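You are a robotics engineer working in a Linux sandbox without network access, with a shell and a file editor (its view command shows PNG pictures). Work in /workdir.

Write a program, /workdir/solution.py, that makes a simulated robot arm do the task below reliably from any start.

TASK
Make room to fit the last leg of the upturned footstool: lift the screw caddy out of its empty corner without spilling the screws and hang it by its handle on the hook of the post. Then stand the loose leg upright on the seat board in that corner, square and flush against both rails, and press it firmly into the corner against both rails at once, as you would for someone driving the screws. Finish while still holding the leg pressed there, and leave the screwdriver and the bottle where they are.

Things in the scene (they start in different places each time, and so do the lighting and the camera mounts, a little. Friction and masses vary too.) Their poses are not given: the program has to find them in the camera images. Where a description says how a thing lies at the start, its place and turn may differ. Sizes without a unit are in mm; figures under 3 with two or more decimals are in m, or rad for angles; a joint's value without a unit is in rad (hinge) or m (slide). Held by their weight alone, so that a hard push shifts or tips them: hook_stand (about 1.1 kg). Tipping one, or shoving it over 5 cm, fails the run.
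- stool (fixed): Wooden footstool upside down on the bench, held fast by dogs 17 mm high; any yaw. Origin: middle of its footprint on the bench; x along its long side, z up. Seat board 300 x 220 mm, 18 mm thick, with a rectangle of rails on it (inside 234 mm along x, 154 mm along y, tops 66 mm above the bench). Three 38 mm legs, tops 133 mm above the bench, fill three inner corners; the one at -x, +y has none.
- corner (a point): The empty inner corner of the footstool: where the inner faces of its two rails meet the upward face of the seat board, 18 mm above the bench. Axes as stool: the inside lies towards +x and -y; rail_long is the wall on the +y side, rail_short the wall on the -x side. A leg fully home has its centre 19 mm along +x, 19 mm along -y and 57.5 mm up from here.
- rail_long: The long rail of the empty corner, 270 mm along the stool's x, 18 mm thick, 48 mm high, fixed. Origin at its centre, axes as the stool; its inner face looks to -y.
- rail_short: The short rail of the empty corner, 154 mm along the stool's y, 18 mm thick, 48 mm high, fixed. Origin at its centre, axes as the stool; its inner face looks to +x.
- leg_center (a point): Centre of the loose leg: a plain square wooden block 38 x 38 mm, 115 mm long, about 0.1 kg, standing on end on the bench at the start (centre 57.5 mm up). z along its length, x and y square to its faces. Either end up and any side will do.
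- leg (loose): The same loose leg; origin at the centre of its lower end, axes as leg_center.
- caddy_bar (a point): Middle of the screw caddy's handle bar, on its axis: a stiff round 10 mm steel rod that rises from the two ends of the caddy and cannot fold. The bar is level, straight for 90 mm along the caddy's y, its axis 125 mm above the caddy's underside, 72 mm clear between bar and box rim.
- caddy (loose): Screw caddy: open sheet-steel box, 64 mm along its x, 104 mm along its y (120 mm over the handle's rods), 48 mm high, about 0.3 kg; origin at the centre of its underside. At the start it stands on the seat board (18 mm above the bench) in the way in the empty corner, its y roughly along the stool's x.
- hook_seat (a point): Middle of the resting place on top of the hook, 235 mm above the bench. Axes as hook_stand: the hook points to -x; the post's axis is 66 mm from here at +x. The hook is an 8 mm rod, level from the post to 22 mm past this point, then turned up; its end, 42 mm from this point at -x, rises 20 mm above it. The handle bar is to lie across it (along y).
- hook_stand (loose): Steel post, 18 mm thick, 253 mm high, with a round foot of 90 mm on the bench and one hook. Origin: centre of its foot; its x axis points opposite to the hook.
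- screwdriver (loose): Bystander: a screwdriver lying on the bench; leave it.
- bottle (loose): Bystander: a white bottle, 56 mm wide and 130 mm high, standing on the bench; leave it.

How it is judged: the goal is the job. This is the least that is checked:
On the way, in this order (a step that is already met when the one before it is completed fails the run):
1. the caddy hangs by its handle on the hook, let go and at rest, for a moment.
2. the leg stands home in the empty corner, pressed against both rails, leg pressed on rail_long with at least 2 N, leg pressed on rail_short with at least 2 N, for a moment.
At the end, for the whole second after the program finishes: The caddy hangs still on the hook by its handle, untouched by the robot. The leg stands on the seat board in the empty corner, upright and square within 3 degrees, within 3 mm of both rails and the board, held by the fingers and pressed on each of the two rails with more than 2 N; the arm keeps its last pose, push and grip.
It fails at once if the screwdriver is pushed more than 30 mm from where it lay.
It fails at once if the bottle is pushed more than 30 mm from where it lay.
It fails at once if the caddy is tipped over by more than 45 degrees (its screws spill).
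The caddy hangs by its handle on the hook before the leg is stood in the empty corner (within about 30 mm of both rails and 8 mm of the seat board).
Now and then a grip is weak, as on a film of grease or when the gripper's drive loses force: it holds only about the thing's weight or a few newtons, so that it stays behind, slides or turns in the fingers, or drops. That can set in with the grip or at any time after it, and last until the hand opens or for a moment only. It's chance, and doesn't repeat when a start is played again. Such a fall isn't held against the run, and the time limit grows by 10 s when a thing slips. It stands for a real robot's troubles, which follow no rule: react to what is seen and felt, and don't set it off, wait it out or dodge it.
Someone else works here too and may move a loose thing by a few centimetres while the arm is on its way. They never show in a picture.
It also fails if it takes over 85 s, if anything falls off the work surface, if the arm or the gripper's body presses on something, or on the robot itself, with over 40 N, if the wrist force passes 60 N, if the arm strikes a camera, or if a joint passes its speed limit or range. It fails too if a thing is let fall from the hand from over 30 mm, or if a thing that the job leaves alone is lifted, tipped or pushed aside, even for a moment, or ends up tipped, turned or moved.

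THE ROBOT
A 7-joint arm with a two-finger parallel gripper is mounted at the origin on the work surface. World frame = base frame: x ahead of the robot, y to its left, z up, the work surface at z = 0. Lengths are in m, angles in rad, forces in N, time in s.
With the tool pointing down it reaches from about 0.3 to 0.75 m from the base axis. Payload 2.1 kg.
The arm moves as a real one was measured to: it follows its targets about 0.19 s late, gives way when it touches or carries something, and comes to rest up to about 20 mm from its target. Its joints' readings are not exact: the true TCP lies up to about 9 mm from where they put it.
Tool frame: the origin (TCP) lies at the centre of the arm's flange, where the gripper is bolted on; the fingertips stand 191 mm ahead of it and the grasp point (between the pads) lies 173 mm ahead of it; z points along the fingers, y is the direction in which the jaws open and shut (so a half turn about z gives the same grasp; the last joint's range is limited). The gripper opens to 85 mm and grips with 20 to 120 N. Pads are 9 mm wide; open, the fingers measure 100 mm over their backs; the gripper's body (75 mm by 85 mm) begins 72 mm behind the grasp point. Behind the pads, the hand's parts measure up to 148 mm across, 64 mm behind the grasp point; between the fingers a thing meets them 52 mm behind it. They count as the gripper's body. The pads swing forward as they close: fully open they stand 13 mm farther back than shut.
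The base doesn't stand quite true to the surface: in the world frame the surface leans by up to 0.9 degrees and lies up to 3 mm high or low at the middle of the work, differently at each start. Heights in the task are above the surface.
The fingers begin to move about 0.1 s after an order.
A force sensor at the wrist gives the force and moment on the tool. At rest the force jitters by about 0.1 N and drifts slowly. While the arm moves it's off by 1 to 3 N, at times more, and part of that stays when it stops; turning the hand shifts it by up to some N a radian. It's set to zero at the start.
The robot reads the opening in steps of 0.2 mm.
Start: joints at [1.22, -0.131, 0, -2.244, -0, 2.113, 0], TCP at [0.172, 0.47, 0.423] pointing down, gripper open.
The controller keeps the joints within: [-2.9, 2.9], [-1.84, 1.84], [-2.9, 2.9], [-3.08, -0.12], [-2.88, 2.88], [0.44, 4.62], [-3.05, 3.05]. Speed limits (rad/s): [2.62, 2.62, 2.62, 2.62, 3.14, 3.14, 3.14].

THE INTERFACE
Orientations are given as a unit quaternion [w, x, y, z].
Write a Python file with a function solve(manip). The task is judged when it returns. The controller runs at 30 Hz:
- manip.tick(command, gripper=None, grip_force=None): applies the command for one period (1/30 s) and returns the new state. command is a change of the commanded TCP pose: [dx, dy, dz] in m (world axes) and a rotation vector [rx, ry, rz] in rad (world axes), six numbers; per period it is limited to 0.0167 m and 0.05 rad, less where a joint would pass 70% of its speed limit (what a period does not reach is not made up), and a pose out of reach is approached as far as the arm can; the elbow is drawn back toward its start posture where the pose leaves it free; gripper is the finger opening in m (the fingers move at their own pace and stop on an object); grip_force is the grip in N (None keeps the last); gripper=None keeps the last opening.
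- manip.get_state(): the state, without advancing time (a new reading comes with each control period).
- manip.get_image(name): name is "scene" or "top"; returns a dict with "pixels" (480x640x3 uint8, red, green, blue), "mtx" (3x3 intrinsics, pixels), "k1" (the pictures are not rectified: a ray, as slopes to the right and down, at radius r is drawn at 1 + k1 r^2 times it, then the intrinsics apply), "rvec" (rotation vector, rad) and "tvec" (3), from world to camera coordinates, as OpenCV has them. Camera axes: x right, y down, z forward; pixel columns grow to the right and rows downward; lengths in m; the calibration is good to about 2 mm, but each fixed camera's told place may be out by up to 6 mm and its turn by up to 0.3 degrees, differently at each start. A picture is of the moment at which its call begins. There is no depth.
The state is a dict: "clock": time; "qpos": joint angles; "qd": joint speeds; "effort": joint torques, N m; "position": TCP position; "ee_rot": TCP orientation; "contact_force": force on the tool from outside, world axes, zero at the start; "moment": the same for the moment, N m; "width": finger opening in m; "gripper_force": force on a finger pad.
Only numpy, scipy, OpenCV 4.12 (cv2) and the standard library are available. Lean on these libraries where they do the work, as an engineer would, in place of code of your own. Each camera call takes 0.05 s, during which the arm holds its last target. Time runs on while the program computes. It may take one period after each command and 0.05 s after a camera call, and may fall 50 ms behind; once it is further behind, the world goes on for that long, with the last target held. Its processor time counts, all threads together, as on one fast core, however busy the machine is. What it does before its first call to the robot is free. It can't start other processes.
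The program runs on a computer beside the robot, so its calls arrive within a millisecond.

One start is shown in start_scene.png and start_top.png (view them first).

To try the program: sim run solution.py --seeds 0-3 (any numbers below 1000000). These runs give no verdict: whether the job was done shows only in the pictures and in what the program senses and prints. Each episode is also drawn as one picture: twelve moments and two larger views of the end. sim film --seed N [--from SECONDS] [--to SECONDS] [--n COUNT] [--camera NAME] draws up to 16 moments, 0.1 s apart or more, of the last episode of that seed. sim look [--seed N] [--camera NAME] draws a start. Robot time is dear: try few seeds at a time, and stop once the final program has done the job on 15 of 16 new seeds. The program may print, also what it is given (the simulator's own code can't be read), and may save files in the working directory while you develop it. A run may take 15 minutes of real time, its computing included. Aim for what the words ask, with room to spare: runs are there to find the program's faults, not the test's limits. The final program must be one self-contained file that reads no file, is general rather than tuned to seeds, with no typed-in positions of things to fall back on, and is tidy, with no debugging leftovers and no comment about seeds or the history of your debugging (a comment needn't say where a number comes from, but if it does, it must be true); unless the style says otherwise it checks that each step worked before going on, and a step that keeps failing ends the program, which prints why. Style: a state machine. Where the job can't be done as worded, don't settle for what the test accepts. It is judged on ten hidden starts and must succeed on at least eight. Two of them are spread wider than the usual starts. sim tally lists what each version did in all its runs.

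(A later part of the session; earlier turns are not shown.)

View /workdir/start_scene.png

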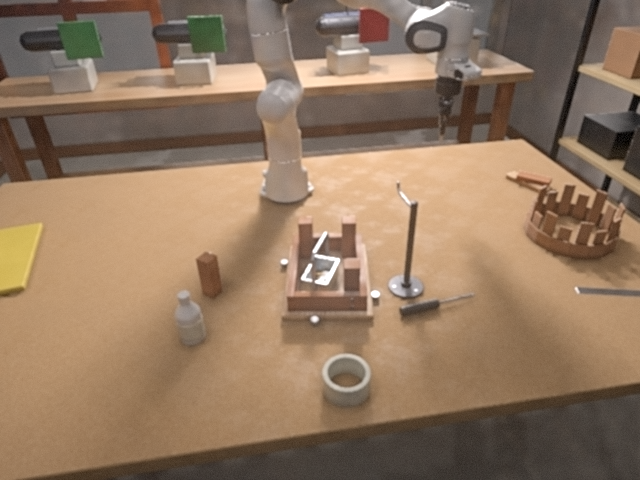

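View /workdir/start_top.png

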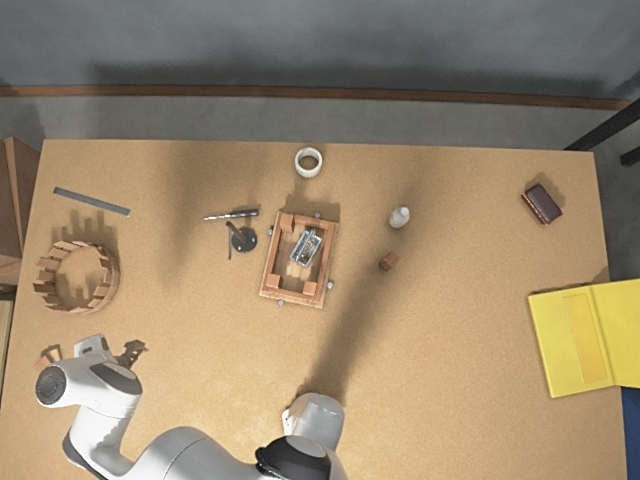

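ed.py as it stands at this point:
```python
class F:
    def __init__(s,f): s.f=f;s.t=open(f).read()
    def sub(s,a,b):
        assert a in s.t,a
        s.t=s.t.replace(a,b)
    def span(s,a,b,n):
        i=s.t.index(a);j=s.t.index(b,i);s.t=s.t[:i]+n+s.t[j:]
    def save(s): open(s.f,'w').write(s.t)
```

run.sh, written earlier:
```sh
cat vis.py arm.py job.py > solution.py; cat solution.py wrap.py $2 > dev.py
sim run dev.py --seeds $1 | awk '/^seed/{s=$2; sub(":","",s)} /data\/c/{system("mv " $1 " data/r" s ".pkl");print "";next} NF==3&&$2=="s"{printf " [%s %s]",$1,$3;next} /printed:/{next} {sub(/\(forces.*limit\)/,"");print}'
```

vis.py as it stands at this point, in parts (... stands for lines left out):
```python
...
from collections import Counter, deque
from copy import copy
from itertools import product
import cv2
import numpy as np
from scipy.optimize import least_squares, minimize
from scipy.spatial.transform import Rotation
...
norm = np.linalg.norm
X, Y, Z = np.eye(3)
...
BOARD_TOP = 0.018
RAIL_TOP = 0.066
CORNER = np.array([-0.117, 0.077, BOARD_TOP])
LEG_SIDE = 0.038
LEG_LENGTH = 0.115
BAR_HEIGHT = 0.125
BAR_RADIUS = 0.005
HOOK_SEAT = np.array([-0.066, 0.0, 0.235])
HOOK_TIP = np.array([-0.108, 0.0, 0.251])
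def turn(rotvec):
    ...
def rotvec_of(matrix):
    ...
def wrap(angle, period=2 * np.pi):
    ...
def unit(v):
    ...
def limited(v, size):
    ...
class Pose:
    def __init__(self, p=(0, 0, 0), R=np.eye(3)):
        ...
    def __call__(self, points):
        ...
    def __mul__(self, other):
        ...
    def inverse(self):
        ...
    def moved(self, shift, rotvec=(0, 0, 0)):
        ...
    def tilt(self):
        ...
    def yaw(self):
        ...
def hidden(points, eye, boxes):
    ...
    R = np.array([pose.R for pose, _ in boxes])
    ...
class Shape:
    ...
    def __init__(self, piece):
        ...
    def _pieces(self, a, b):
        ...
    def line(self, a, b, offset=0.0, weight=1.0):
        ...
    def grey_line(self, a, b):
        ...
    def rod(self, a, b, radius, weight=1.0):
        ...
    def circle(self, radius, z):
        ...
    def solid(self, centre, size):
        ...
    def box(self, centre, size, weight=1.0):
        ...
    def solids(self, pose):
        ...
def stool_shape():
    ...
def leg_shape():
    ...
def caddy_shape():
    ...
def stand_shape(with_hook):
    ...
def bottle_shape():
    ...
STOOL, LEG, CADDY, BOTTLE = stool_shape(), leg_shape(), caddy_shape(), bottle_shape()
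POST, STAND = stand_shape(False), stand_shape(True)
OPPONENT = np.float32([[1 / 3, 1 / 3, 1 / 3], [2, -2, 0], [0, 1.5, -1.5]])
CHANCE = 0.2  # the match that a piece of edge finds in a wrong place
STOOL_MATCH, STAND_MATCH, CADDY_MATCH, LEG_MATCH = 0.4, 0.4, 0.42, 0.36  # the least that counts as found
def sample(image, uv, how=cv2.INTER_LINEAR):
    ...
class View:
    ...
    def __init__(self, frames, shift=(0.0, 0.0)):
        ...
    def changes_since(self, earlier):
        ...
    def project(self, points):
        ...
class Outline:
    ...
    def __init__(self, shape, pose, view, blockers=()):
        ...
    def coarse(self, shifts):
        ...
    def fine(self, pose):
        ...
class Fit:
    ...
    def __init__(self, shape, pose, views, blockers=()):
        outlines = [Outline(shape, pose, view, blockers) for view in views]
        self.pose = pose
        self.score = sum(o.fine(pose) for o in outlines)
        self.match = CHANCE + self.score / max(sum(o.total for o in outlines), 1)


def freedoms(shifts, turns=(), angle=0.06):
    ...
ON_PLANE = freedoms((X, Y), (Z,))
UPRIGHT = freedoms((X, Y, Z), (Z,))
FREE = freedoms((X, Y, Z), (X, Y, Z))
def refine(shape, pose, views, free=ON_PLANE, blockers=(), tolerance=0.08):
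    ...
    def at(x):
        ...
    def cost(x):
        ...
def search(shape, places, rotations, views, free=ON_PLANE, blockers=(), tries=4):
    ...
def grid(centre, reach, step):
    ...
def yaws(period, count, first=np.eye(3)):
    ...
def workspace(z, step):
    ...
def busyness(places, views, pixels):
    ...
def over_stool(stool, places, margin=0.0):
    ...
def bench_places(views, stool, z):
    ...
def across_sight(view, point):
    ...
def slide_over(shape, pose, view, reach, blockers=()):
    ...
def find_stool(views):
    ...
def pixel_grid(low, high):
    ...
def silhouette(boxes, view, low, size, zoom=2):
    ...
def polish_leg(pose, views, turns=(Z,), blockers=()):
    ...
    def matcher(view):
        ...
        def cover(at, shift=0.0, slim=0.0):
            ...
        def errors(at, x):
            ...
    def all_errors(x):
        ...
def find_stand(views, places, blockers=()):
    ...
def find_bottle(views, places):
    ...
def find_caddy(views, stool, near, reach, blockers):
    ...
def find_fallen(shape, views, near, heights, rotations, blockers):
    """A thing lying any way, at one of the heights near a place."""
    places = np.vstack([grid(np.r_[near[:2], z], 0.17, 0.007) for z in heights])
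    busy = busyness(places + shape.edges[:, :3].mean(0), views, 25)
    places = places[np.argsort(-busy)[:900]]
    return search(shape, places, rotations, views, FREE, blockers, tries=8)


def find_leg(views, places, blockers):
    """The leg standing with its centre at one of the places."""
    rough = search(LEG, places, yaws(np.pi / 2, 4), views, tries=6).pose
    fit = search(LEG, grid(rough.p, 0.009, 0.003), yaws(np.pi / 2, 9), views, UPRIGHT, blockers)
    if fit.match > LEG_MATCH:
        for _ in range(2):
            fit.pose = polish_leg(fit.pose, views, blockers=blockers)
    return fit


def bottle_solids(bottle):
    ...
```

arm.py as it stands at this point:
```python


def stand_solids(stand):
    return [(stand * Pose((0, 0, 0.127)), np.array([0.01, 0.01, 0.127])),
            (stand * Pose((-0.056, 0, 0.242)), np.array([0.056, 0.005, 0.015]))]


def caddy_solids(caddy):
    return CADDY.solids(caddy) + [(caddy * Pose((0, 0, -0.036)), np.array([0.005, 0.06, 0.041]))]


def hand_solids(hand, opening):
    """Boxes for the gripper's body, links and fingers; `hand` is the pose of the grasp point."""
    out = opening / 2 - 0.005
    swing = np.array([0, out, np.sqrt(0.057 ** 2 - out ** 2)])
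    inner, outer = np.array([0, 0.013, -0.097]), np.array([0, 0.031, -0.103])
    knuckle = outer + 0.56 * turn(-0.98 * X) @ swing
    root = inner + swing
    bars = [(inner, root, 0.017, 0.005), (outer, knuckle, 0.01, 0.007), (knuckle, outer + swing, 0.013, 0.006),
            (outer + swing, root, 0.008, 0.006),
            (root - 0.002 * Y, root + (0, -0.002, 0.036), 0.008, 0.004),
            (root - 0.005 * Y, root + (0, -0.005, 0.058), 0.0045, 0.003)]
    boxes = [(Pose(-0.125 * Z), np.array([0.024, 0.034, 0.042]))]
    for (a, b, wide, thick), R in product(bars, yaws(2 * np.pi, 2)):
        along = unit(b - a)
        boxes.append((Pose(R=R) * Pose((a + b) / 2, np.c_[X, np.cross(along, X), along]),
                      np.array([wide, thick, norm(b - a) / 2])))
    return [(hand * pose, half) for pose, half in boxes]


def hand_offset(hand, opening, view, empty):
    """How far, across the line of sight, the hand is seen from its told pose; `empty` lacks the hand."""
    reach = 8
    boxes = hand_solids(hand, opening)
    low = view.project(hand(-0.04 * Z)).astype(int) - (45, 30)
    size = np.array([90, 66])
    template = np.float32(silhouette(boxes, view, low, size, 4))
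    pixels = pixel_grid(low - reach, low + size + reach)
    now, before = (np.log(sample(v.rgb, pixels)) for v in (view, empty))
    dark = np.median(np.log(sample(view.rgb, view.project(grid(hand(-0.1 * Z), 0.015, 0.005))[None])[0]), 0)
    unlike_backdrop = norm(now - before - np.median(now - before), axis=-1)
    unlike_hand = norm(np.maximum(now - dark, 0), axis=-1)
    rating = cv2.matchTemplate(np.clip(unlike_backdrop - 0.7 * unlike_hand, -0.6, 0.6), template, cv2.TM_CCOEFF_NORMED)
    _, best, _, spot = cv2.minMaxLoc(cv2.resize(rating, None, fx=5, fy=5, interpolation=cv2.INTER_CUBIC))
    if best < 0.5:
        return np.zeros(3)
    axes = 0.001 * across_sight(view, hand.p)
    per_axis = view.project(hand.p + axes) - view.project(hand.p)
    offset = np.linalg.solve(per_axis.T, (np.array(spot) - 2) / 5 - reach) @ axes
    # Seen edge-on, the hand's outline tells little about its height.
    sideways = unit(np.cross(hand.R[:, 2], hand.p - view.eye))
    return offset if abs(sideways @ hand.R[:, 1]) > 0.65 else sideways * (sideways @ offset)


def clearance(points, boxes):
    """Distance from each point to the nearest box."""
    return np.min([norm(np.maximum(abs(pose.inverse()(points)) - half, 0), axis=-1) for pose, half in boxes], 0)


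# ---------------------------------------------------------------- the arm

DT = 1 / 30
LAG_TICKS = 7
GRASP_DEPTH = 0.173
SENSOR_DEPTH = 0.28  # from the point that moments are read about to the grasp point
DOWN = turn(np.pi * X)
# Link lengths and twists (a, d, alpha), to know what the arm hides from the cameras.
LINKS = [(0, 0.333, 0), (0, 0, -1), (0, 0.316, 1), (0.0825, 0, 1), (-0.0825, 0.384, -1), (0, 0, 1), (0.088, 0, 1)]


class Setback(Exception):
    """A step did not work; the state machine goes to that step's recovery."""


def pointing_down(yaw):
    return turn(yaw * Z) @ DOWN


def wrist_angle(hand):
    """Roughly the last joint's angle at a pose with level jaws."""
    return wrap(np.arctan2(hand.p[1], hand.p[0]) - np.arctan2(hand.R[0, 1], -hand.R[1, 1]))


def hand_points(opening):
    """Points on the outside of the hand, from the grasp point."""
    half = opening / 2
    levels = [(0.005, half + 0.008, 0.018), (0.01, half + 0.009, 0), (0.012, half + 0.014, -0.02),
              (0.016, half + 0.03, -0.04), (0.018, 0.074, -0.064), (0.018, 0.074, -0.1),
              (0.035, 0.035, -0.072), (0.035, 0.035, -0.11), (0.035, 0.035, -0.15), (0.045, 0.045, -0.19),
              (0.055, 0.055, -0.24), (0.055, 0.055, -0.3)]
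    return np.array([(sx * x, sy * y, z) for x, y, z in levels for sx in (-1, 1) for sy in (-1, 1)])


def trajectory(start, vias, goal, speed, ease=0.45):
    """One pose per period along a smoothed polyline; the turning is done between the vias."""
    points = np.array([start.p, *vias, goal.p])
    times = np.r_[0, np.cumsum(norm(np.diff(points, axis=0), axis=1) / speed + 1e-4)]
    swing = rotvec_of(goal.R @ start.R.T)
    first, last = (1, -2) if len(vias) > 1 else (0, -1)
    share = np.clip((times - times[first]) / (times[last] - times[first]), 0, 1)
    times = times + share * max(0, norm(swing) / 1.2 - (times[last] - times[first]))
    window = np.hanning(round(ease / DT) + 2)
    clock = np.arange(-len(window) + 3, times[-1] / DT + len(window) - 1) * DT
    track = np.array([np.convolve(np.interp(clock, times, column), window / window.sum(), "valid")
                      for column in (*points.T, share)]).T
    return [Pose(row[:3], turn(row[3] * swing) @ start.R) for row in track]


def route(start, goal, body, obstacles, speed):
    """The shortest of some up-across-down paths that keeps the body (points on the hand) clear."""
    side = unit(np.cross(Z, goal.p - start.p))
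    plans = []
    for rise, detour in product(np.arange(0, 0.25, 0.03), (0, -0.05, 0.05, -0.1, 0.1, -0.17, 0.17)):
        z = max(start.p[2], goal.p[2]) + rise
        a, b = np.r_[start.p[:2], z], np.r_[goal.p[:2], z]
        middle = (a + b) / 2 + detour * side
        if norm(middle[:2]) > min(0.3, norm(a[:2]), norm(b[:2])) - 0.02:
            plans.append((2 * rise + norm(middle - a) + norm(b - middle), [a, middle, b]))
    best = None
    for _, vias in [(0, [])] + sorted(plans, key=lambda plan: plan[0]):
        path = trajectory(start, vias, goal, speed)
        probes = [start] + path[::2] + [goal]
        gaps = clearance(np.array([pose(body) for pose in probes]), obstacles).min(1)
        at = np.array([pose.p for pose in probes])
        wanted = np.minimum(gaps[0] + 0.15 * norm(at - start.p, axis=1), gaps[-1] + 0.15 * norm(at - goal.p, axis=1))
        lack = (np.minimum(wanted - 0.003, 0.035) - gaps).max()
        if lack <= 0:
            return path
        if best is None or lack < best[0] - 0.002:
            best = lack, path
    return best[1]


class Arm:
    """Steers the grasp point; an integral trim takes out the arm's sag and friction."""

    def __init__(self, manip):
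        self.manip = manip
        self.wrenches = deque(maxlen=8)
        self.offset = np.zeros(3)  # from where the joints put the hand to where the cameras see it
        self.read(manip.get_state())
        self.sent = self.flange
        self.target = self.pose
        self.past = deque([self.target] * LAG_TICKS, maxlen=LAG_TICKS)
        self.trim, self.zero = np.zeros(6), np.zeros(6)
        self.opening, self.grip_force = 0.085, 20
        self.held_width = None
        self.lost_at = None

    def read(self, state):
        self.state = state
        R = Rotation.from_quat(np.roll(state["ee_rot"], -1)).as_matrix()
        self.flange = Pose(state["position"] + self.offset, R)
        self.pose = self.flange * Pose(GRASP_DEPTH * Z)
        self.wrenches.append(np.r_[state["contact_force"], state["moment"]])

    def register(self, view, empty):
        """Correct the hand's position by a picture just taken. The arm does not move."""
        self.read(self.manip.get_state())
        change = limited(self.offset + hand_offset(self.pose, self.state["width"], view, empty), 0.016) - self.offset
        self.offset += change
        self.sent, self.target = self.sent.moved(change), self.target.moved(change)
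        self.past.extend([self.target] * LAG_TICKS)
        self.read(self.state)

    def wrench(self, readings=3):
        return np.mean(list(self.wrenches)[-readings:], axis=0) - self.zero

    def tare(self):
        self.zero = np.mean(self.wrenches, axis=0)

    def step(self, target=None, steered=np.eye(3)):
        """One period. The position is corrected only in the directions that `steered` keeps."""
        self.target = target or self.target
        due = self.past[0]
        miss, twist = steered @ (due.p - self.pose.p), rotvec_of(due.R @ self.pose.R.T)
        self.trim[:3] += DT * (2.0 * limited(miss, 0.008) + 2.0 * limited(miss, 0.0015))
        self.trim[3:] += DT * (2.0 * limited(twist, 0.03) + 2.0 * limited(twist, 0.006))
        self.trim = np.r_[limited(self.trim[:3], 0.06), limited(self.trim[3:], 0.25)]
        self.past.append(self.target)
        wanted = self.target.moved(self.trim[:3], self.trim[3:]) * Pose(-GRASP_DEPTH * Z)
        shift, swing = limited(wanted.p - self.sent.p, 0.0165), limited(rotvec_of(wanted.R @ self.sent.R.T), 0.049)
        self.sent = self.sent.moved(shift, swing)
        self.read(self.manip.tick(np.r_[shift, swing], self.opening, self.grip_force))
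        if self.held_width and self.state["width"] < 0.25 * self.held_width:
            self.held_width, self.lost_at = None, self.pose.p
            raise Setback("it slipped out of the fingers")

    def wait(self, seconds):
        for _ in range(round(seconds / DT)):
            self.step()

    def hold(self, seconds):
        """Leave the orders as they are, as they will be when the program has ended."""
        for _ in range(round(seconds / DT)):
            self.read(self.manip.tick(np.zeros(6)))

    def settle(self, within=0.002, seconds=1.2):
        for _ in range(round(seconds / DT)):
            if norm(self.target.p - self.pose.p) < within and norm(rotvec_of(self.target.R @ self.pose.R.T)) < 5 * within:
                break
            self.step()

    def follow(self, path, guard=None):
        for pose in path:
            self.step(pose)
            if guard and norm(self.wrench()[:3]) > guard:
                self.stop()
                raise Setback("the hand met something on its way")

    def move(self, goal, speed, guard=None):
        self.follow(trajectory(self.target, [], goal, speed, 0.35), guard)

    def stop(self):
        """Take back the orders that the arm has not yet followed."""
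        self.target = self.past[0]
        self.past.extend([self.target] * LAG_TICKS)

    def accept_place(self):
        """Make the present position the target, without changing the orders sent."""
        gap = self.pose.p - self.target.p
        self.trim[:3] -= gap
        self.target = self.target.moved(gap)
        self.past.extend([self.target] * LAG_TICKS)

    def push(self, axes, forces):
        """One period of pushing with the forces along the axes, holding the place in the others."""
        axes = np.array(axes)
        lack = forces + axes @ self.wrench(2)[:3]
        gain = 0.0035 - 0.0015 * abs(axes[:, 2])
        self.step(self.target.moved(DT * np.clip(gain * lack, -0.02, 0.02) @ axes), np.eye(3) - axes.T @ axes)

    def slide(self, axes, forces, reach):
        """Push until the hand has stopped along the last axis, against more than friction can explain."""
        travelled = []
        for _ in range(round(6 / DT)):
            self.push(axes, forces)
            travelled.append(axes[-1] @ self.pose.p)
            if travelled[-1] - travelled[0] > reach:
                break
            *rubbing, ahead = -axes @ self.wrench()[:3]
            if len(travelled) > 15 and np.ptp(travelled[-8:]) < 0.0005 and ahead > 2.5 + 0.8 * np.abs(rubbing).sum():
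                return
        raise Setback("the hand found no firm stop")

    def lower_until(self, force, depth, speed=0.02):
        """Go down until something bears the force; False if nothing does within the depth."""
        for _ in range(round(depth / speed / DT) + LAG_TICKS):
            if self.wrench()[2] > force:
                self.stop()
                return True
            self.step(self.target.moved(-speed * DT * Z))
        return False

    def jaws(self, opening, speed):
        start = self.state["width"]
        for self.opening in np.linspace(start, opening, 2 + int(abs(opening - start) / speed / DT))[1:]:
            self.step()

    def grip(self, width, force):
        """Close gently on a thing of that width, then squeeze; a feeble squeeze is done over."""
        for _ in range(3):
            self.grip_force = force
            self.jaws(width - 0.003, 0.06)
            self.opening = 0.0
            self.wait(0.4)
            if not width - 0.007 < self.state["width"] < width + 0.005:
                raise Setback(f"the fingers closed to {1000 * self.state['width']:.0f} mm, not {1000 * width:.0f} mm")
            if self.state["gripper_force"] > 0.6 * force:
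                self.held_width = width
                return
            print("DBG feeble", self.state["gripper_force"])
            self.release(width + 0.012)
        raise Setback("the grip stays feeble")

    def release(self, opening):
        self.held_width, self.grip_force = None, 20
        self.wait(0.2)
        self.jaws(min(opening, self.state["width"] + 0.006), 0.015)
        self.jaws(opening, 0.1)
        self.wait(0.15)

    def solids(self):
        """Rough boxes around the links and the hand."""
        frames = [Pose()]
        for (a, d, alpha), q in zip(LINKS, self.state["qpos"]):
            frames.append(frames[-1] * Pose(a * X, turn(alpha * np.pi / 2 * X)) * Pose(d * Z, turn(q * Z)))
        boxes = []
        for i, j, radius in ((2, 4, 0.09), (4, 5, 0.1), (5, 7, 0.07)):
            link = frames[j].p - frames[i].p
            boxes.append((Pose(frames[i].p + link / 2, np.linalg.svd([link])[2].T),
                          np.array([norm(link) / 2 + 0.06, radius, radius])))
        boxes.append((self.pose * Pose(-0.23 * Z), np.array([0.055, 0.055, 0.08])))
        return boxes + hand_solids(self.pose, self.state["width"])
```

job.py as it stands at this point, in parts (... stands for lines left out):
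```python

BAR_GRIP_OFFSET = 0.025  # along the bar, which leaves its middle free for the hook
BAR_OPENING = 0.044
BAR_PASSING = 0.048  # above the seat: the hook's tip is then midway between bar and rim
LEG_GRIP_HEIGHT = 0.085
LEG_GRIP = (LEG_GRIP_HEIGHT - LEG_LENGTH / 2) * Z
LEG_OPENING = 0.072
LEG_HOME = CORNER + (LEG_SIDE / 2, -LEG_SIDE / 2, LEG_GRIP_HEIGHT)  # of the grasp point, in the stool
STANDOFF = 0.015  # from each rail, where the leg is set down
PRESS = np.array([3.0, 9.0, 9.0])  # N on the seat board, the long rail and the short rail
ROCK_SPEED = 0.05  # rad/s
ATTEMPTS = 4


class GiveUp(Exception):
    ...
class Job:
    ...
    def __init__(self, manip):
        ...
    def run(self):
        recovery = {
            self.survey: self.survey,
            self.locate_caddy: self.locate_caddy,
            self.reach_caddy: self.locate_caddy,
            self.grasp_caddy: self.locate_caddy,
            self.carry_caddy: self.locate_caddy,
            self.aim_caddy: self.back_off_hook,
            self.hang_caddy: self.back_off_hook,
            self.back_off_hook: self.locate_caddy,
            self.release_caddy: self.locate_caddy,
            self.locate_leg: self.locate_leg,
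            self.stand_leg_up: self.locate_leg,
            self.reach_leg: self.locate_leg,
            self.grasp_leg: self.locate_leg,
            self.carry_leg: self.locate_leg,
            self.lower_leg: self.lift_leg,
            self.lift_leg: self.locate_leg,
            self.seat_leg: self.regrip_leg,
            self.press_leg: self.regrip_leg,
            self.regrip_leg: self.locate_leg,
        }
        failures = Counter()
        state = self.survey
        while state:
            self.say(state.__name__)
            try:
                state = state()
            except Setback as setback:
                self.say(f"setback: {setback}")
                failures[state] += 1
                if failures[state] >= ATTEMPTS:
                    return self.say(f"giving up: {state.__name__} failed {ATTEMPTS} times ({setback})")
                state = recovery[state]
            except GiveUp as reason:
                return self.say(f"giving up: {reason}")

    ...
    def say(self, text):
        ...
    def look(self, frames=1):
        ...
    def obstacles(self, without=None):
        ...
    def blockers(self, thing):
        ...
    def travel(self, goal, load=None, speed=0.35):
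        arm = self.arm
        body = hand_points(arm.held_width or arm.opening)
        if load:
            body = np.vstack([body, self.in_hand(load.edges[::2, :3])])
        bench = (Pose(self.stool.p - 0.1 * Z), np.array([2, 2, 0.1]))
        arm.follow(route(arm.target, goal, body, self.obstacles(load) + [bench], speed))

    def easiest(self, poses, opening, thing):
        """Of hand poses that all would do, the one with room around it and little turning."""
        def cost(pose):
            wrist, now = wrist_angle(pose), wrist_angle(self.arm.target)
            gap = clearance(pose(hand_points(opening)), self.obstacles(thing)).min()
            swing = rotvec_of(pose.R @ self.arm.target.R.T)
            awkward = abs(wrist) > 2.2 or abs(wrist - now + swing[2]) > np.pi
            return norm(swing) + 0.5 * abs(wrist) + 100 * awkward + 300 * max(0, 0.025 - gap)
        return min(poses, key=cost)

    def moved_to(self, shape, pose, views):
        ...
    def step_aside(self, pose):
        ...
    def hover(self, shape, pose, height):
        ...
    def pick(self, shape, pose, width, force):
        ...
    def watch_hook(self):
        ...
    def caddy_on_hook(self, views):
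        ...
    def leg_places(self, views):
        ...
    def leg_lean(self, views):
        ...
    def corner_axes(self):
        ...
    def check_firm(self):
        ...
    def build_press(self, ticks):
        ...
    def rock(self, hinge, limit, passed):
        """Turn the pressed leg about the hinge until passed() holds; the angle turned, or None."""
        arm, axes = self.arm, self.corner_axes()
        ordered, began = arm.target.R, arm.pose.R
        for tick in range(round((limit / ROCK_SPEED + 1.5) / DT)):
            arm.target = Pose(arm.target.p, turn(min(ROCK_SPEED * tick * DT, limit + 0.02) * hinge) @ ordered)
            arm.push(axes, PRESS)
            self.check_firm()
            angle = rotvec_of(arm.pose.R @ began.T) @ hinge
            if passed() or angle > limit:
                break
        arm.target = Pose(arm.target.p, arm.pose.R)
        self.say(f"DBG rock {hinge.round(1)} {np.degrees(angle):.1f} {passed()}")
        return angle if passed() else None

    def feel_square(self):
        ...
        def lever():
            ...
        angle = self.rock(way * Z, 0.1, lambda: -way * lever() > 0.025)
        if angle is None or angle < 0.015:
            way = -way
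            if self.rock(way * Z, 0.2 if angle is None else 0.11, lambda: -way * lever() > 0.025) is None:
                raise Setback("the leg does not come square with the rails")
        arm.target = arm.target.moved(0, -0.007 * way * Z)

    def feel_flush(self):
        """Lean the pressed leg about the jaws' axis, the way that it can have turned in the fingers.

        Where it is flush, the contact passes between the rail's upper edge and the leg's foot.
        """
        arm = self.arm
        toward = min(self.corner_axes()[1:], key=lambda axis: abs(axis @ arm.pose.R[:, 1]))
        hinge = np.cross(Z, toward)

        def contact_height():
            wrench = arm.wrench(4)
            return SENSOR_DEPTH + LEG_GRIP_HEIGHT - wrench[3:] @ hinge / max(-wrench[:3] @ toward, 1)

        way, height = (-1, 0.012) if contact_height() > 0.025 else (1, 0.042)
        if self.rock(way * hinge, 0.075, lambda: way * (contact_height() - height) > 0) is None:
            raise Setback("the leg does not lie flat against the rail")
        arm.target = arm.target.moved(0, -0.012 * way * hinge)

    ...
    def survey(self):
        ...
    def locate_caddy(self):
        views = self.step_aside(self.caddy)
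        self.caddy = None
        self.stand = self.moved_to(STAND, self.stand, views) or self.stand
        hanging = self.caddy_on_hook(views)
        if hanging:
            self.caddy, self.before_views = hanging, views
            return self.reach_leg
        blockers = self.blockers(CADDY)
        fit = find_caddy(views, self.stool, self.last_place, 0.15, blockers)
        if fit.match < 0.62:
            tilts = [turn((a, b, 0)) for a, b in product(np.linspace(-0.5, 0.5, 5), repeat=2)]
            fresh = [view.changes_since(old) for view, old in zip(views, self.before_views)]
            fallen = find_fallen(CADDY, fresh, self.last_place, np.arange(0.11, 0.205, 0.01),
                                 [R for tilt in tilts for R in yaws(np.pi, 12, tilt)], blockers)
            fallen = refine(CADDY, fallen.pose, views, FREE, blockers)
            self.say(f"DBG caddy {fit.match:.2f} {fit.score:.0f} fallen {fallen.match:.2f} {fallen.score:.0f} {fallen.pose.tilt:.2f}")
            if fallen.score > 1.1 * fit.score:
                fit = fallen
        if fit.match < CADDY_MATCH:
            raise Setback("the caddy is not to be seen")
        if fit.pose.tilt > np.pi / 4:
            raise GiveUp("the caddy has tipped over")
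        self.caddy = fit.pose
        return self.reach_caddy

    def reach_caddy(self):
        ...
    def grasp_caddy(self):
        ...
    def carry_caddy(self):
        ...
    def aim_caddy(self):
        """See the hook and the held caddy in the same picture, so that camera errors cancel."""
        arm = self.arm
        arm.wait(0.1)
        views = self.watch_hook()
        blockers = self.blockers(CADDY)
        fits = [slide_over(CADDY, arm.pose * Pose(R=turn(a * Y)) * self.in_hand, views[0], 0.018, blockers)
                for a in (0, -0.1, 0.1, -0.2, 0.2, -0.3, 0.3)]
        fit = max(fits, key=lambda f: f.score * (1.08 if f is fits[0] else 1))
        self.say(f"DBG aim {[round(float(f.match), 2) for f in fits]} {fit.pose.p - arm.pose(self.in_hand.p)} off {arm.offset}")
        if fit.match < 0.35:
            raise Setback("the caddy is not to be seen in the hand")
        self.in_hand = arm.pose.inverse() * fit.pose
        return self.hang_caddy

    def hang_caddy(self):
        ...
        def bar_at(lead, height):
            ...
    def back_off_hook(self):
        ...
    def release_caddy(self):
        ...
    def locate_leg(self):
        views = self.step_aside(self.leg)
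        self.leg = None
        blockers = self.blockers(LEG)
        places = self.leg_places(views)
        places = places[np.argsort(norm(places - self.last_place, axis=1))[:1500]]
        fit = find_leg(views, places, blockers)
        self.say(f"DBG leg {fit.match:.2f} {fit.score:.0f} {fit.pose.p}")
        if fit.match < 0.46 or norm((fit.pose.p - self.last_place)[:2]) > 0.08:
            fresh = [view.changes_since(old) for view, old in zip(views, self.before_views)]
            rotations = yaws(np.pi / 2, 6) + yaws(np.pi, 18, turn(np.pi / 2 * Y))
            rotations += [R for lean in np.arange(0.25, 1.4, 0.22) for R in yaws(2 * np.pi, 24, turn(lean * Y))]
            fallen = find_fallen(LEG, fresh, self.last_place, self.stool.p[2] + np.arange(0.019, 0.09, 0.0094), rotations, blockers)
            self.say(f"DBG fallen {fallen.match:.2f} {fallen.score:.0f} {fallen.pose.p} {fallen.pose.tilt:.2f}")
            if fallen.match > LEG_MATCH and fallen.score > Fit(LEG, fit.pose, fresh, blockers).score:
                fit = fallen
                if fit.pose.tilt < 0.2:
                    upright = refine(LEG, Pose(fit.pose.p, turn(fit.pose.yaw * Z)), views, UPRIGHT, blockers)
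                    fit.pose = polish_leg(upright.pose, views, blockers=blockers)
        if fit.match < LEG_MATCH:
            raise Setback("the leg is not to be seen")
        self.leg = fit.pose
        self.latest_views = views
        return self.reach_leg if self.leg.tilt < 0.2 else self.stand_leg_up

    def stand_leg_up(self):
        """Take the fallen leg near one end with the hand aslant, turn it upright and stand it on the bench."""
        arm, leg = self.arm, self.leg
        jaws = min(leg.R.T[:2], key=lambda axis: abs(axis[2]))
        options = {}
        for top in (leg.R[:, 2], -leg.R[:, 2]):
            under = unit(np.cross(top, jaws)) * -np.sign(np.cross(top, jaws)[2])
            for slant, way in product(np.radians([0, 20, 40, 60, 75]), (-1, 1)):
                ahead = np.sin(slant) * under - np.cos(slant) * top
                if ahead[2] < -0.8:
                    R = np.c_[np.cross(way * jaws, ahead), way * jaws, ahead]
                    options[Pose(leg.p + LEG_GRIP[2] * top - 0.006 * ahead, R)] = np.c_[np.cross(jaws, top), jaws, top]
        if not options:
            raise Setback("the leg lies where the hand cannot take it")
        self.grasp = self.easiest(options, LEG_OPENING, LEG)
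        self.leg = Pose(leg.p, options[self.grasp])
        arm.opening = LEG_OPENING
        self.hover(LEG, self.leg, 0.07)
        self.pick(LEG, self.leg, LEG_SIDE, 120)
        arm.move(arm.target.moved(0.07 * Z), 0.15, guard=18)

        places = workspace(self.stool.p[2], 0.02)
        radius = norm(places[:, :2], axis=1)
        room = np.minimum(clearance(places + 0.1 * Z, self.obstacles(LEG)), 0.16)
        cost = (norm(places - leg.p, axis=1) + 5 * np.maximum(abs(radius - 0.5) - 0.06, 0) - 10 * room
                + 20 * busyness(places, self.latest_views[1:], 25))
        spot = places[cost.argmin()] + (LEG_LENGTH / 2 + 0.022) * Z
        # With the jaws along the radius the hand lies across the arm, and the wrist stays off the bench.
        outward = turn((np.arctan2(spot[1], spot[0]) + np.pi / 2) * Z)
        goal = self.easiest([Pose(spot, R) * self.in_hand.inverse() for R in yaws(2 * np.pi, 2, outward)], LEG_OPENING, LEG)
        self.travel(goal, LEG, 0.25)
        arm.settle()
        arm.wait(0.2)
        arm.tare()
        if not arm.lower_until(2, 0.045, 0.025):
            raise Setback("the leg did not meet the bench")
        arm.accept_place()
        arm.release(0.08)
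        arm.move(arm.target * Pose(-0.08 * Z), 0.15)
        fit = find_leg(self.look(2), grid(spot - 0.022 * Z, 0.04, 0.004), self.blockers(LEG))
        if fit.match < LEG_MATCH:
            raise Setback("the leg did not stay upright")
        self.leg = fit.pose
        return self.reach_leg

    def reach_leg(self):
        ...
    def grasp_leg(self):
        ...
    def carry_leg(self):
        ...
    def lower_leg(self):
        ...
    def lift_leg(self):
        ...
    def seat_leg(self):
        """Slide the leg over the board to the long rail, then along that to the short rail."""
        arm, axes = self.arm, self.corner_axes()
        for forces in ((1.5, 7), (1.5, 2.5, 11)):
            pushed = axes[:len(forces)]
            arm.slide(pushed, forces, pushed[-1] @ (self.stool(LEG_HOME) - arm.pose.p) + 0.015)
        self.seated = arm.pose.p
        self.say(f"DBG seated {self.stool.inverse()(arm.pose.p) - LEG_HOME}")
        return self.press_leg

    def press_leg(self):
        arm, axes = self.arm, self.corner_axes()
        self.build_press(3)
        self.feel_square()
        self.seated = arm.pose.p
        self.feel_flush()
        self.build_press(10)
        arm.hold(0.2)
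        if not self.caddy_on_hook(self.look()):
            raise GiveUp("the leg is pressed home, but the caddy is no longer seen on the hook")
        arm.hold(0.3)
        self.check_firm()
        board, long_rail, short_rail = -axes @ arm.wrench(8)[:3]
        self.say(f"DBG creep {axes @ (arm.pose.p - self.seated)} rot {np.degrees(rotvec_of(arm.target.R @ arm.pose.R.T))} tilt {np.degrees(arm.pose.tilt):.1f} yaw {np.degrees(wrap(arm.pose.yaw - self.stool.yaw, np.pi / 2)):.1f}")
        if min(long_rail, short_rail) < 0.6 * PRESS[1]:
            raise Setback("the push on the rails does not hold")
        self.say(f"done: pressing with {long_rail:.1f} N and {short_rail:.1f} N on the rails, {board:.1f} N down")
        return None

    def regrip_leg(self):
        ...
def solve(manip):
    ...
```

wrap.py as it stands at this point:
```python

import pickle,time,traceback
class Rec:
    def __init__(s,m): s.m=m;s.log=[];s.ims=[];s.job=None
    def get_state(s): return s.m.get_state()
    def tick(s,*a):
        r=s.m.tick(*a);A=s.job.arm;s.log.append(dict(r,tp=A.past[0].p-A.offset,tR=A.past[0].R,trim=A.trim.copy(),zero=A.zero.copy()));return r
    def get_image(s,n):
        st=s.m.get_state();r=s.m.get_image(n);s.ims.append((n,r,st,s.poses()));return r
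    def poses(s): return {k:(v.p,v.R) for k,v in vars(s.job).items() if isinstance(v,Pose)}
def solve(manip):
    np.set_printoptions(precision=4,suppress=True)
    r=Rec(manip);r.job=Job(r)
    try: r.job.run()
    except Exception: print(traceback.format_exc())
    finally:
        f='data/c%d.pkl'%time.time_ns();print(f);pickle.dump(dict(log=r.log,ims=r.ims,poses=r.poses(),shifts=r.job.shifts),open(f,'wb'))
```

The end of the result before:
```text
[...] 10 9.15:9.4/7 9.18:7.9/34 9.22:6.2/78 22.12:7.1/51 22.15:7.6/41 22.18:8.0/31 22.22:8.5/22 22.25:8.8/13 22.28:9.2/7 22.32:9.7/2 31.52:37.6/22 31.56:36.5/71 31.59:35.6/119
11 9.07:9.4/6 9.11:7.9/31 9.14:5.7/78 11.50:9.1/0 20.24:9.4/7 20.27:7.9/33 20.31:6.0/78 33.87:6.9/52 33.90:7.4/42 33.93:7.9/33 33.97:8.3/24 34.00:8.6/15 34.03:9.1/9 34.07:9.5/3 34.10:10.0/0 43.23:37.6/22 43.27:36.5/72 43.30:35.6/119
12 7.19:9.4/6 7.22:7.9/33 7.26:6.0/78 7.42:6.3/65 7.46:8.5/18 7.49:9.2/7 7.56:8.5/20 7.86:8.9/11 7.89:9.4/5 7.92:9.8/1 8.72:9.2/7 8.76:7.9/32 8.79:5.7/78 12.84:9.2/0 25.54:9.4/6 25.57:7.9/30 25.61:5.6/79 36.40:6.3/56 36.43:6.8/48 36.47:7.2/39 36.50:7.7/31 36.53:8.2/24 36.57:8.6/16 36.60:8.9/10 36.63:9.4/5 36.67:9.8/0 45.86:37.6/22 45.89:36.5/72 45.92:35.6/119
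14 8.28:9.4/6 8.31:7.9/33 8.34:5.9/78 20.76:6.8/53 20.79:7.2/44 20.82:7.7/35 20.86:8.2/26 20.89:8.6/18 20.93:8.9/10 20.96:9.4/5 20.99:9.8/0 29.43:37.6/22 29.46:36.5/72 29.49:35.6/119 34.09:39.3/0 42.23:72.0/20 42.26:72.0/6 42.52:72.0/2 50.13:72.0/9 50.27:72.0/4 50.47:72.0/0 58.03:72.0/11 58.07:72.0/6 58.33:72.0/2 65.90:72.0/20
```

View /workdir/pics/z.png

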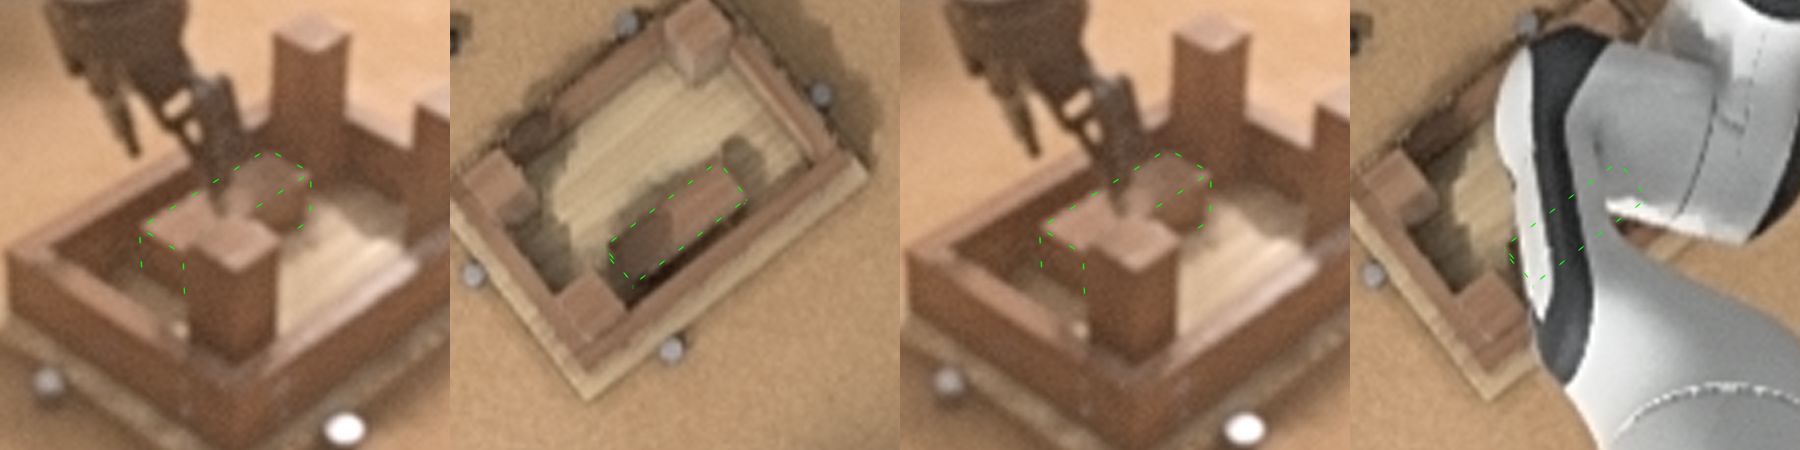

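```bash
cd /workdir; python3 - <<'E'
from ed import F
f=F('vis.py')
f.sub("max(sum(o.total for o in outlines), 1)","max(sum(o.total for o in outlines), 18)  # a glimpse is no match")
f.sub('''def find_leg(''','''def find_spilled_caddy(views, near, bench_z, blockers):
    """The caddy lying on its end or on its side."""
    fits = [search(CADDY, grid(np.r_[near[:2], bench_z + z], 0.2, 0.007), yaws(2 * np.pi, 24, turn(np.pi / 2 * axis)),
                   views, FREE, blockers, tries=2) for axis, z in ((X, 0.058), (Y, 0.032))]
    return max(fits, key=lambda fit: fit.score)


def find_leg(''')
f.save()
f=F('arm.py')
f.sub('''def hand_points(''','''def overreach(hand):
    """Roughly how far the wrist would be too near to the shoulder, or too far from it."""
    to_shoulder, ahead = LINKS[0][1] * Z - hand(-SENSOR_DEPTH * Z), hand.R[:, 2]
    span = norm(to_shoulder - LINKS[6][0] * unit(to_shoulder - ahead * (ahead @ to_shoulder)))
    return max(0.25 - span, span - 0.69, 0)


def hand_points(''')
f.span("    def settle(","    def follow",'''    def settle(self, within=0.002):
        for _ in range(round(1.2 / DT)):
            twist = norm(rotvec_of(self.target.R @ self.pose.R.T))
            if norm(self.target.p - self.pose.p) < within and twist < 5 * within:
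                return
            self.step()
        if norm(self.target.p - self.pose.p) > 0.02:
            # The controller has cut orders short, so start afresh from where the arm is.
            self.sent, self.target, self.trim = self.flange, self.pose, np.zeros(6)
            self.past.extend([self.target] * LAG_TICKS)
            raise Setback("the arm did not get there")

''')
f.save()
f=F('job.py')
f.sub("            gap = clearance(pose(hand_points(opening)), self.obstacles(thing)).min()\n","")
f.sub("            return norm(swing) + 0.5 * abs(wrist) + 100 * awkward + 300 * max(0, 0.025 - gap)\n",'''            cramped = max(0, 0.025 - self.room(pose, opening, thing))
            return norm(swing) + 0.5 * abs(wrist) + 100 * awkward + 300 * (cramped + overreach(pose))
''')
f.sub("    def easiest(",'''    def room(self, hand, opening, thing):
        """The least gap between the hand, at that pose and just short of it, and the other things."""
        points = np.vstack([hand_points(opening) - back * Z for back in (0, 0.025)])
        return clearance(hand(points), self.obstacles(thing)).min()

    def easiest(''')
f.sub('''        if fit.match < 0.62:
            tilts''','''        if fit.match < 0.58:
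            tilts''')
f.sub('''                fit = fallen
        if fit.match < CADDY_MATCH:
            raise Setback("the caddy is not to be seen")
        if fit.pose.tilt > np.pi / 4:
            raise GiveUp("the caddy has tipped over")
''','''                fit = fallen
            spilled = find_spilled_caddy(fresh, self.last_place, self.stool.p[2], blockers)
            if spilled.score > fit.score:
                fit = spilled
        if fit.match < 0.48:
            raise Setback("the caddy is not to be seen")
        if fit.pose.tilt > np.pi / 4:
            raise GiveUp("the caddy has fallen over and spilled its screws")
''')
f.sub("fit.match < 0.35","fit.match < 0.38")
f.sub("            if fallen.match > LEG_MATCH and fallen.score","            apart = clearance(fallen.pose.p, self.obstacles(LEG)) > 0.012\n            if apart and fallen.match > LEG_MATCH and fallen.score")
f.span("    def stand_leg_up","        places = workspace(self.stool.p[2], 0.02)",'''    def pick_fallen_leg(self):
        """Take the fallen leg near one end, with the hand aslant so that it can be turned upright."""
        arm, leg = self.arm, self.leg
        jaws = min(leg.R.T[:2], key=lambda axis: abs(axis[2]))
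        options = {}
        for top in (leg.R[:, 2], -leg.R[:, 2]):
            under = unit(np.cross(top, jaws)) * -np.sign(np.cross(top, jaws)[2])
            for slant, way, aside in product(np.radians([0, 20, 40, 60, 75]), (-1, 1), (0, -0.006, 0.006)):
                ahead = np.sin(slant) * under - np.cos(slant) * top
                grasp = Pose(leg.p + LEG_GRIP[2] * top - 0.007 * ahead + aside * jaws,
                             np.c_[np.cross(way * jaws, ahead), way * jaws, ahead])
                if ahead[2] < -0.8 and overreach(grasp) < 0.02 and self.room(grasp, FALLEN_OPENING, LEG) > 0.005:
                    options[grasp] = Pose(leg.p, np.c_[np.cross(jaws, top), jaws, top])
        if not options:
            raise Setback("the leg lies where the hand cannot take it")
        self.grasp = self.easiest(options, FALLEN_OPENING, LEG)
        self.leg = options[self.grasp]
        return self.stand_leg_up

    def drag_leg(self):
        """Put the shut fingers on the lying leg and draw it to where there is more room."""
        arm, leg = self.arm, self.leg
        spine = leg(np.outer(np.linspace(-0.04, 0.04, 5), Z))
        pull = max((0.035 * R[:, 0] for R in yaws(2 * np.pi, 16)),
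                   key=lambda d: np.sqrt(np.minimum(clearance(spine + d, self.obstacles(LEG)), 0.07)).sum()
                   - abs(norm((leg.p + d)[:2]) - 0.5))
        arm.opening = 0.0
        above = [Pose(leg.p + 0.055 * Z, R) for R in yaws(2 * np.pi, 8, DOWN)]
        self.travel(self.easiest(above, 0, LEG))
        arm.settle(0.004)
        arm.wait(0.25)
        arm.tare()
        if not arm.lower_until(2, 0.04, 0.03):
            raise Setback("the fingers did not meet the leg")
        for _ in range(36):
            arm.target = arm.target.moved(pull / 32)
            arm.push([-Z], 4)
        arm.accept_place()
        arm.move(arm.target.moved(0.03 * Z), 0.15)
        return self.locate_leg

    def stand_leg_up(self):
        """Pick up the fallen leg, turn it upright and stand it on a free part of the bench."""
        arm, leg = self.arm, self.leg
        arm.opening = FALLEN_OPENING
        self.hover(LEG, leg, 0.06)
        self.pick(LEG, leg, LEG_SIDE, 120)
        arm.move(arm.target.moved(0.07 * Z), 0.15, guard=18)

''')
f.t=f.t.replace('''    def pick_fallen_leg(self):
        """Take the fallen leg near one end,''','''    def plan_fallen_leg(self):
        """Choose a grasp near one end,''').replace("        arm, leg = self.arm, self.leg\n        jaws = min","        leg = self.leg\n        jaws = min")
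f.sub("else self.stand_leg_up","else self.plan_fallen_leg")
f.sub("            self.stand_leg_up: self","            self.plan_fallen_leg: self.drag_leg,\n            self.drag_leg: self.locate_leg,\n            self.stand_leg_up: self")
f.sub("LEG_HOME = CORNER","FALLEN_OPENING = 0.064\nLEG_HOME = CORNER")
f.sub('''    def feel_flush(self):
        """Lean the pressed leg about the jaws' axis, the way that it can have turned in the fingers.

        Where it is flush, the contact passes between the rail's upper edge and the leg's foot.
        """
        arm = self.arm
        toward = min(self.corner_axes()[1:], key=lambda axis: abs(axis @ arm.pose.R[:, 1]))
        hinge = np.cross(Z, toward)
''','''    def feel_flush(self, toward):
        """Lean the pressed leg; where it is flush, the contact passes from the rail's edge to the leg's foot."""
        arm, hinge = self.arm, np.cross(Z, toward)
''')
f.sub("        self.seated = arm.pose.p\n        self.feel_flush()\n","        for toward in axes[1:]:\n            self.feel_flush(toward)\n")
f.sub('''        arm.target = Pose(arm.target.p, arm.pose.R)
''','''        reached = rotvec_of(arm.pose.R @ ordered.T) @ hinge
        arm.target = Pose(arm.target.p, turn(reached * hinge) @ ordered)
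''')
f.save()
f=F('wrap.py')
f.sub("s.ims.append((n,r,st,s.poses()))","s.ims.append((n,r,st,s.poses())) if len(s.ims)<4 or s.ims[-1][0]!=n else 0")
f.sub("ims=r.ims,","ims=r.ims[:4]+r.ims[4:][-50:],")
f.save()
E
sed -i 's#/data\\/c/#/^ *data\\/c/#' run.sh
cp drop.py d1.py; echo "PLAN=[((.502,-.037),'grasp_leg',112),((.473,.053),'carry_caddy',55),((.485,.080),'carry_leg',30),((.547,.057),'lower_leg',3)]" >> d1.py; sed -i "s/'grasp_leg',112/'carry_leg',2/" d1.py;  bash run.sh 12-15 d1.py | grep -v 'DBG \(aim\|touch\|width\)'
```

```text
seed 12: ran (20.11 s, 6.51 s of it while the program computed)
  peaks : {'wrist_N': 3.34, 'joint_speed': 0.35}
 [0.0 survey] [1.7 reach_caddy] [4.9 grasp_caddy] [9.0 carry_caddy]    INJECT
     11.5 s  setback: it slipped out of the fingers
 [11.5 locate_caddy]     14.4 s  DBG hook 0.30 [ 0.0331 -0.0247  0.    ] [6.4457 0.5625 6.2864]
     17.2 s  DBG caddy 0.46 39 fallen 0.50 51 0.50
     18.8 s  giving up: the caddy has fallen over and spilled its screws

seed 13: ran (80.64 s, 4.11 s of it while the program computed)
  peaks : {'wrist_N': 16.46, 'joint_speed': 0.71}; upsets: ['hook_stand was moved 32 mm at 14.6 s']
 [11.9 hang_caddy]     16.8 s  DBG moved? 0.23 0.62 [-0.0166 -0.0274  0.    ]
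     16.8 s  setback: the hook has been moved
 [26.7 release_caddy]     29.3 s  DBG hook 0.61 [-0.0037 -0.0036  0.    ] [ 1.1651 -0.1341  0.2622]
 [36.9 carry_leg]    INJECT
     38.4 s  setback: it slipped out of the fingers
 [38.4 locate_leg]     40.8 s  DBG leg 0.20 0 [0.3554 0.1902 0.0172]
     41.4 s  DBG fallen 0.55 17 [ 0.3123 -0.1145  0.0202] 1.56
 [61.8 carry_leg]     65.9 s  DBG lean 1.8
 [65.9 lower_leg]     68.3 s  DBG down [ 0.0156 -0.0158  0.002 ] off [0.0001 0.0052 0.0004]
 [68.3 seat_leg]     72.3 s  DBG seated [-0.002   0.0018  0.0028]
 [72.3 press_leg]     74.6 s  DBG rock [-0. -0. -1.] 0.7 True
     75.6 s  DBG rock [0. 0. 1.] 0.7 True
     76.7 s  DBG rock [ 0.1 -1.  -0. ] 1.8 True
     77.3 s  DBG rock [-1.  -0.1  0. ] 0.6 True
     78.9 s  DBG hook 0.69 [-0.0067  0.0012  0.    ] [-2.7326 -2.9455 -0.9522]
     79.2 s  DBG creep [ 0.0003  0.0009 -0.    ] rot [ 0.1395 -0.2564  0.2026] tilt 0.8 yaw -1.1
     79.2 s  done: pressing with 8.6 N and 8.6 N on the rails, 2.5 N down

seed 14: ran (67.0 s, 4.87 s of it while the program computed)
  peaks : {'wrist_N': 12.5, 'joint_speed': 0.48}
 [20.5 release_caddy]     23.0 s  DBG hook 0.52 [0.0051 0.     0.    ] [-3.1819  0.3054 -1.6397]
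 [30.6 carry_leg]     34.0 s  DBG lean 0.6
 [34.1 lower_leg]    INJECT
     34.6 s  setback: it slipped out of the fingers
 [34.6 lift_leg] [34.6 locate_leg]     37.4 s  DBG leg 0.32 2 [0.4706 0.1899 0.0336]
     37.8 s  DBG fallen 0.46 13 [0.5038 0.0312 0.0566] 1.40
 [37.8 plan_fallen_leg]     37.8 s  setback: the leg lies where the hand cannot take it
 [37.8 drag_leg] [44.0 locate_leg]     46.7 s  DBG leg 0.19 -0 [0.5302 0.3984 0.067 ]
     47.1 s  DBG fallen 0.48 14 [0.5114 0.0313 0.0554] 1.25
 [47.1 plan_fallen_leg]     47.1 s  setback: the leg lies where the hand cannot take it
 [47.1 drag_leg] [53.0 locate_leg]     56.1 s  DBG leg 0.16 -1 [0.5245 0.3917 0.0697]
     56.5 s  DBG fallen 0.59 14 [0.5102 0.0341 0.0354] 1.55
 [56.5 plan_fallen_leg]     56.5 s  setback: the leg lies where the hand cannot take it
 [56.5 drag_leg] [62.0 locate_leg]     65.2 s  DBG leg 0.38 9 [0.6188 0.3439 0.063 ]
     65.6 s  DBG fallen 0.58 14 [0.5102 0.0337 0.0351] 1.57
 [65.6 plan_fallen_leg]     65.6 s  setback: the leg lies where the hand cannot take it
     65.6 s  giving up: plan_fallen_leg failed 4 times (the leg lies where the hand cannot take it)

seed 15: ran (44.02 s, 2.28 s of it while the program computed)
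  peaks : {'wrist_N': 15.35, 'joint_speed': 0.36}
 [18.9 release_caddy]     21.5 s  DBG hook 0.60 [-0.0135  0.0059  0.    ] [-2.7461 -8.4493  4.7767]
 [29.1 carry_leg]    INJECT
     32.5 s  DBG lean 0.8
 [32.5 lower_leg]     33.7 s  DBG down [ 0.014  -0.0148  0.0408] off [-0.0023  0.005   0.0032]
     33.7 s  setback: the leg came down on a rail
 [33.7 lift_leg] [35.0 lower_leg]     36.2 s  DBG down [ 0.0323 -0.0291  0.0406] off [-0.0023  0.005   0.0032]
     36.2 s  setback: the leg came down on a rail
 [36.2 lift_leg] [38.1 lower_leg]     39.5 s  DBG down [ 0.0447 -0.0413  0.0405] off [-0.0023  0.005   0.0032]
     39.5 s  setback: the leg came down on a rail
 [39.5 lift_leg] [41.2 lower_leg]     42.6 s  DBG down [ 0.0571 -0.0533  0.0406] off [-0.0023  0.005   0.0032]
     42.6 s  setback: the leg came down on a rail
     42.6 s  giving up: lower_leg failed 4 times (the leg came down on a rail)

seed 12 drawn, picture: /workdir/pics/film_61_12.png
seed 13 drawn, picture: /workdir/pics/film_61_13.png
seed 14 drawn, picture: /workdir/pics/film_61_14.png
seed 15 drawn, picture: /workdir/pics/film_61_15.png
4 run
```

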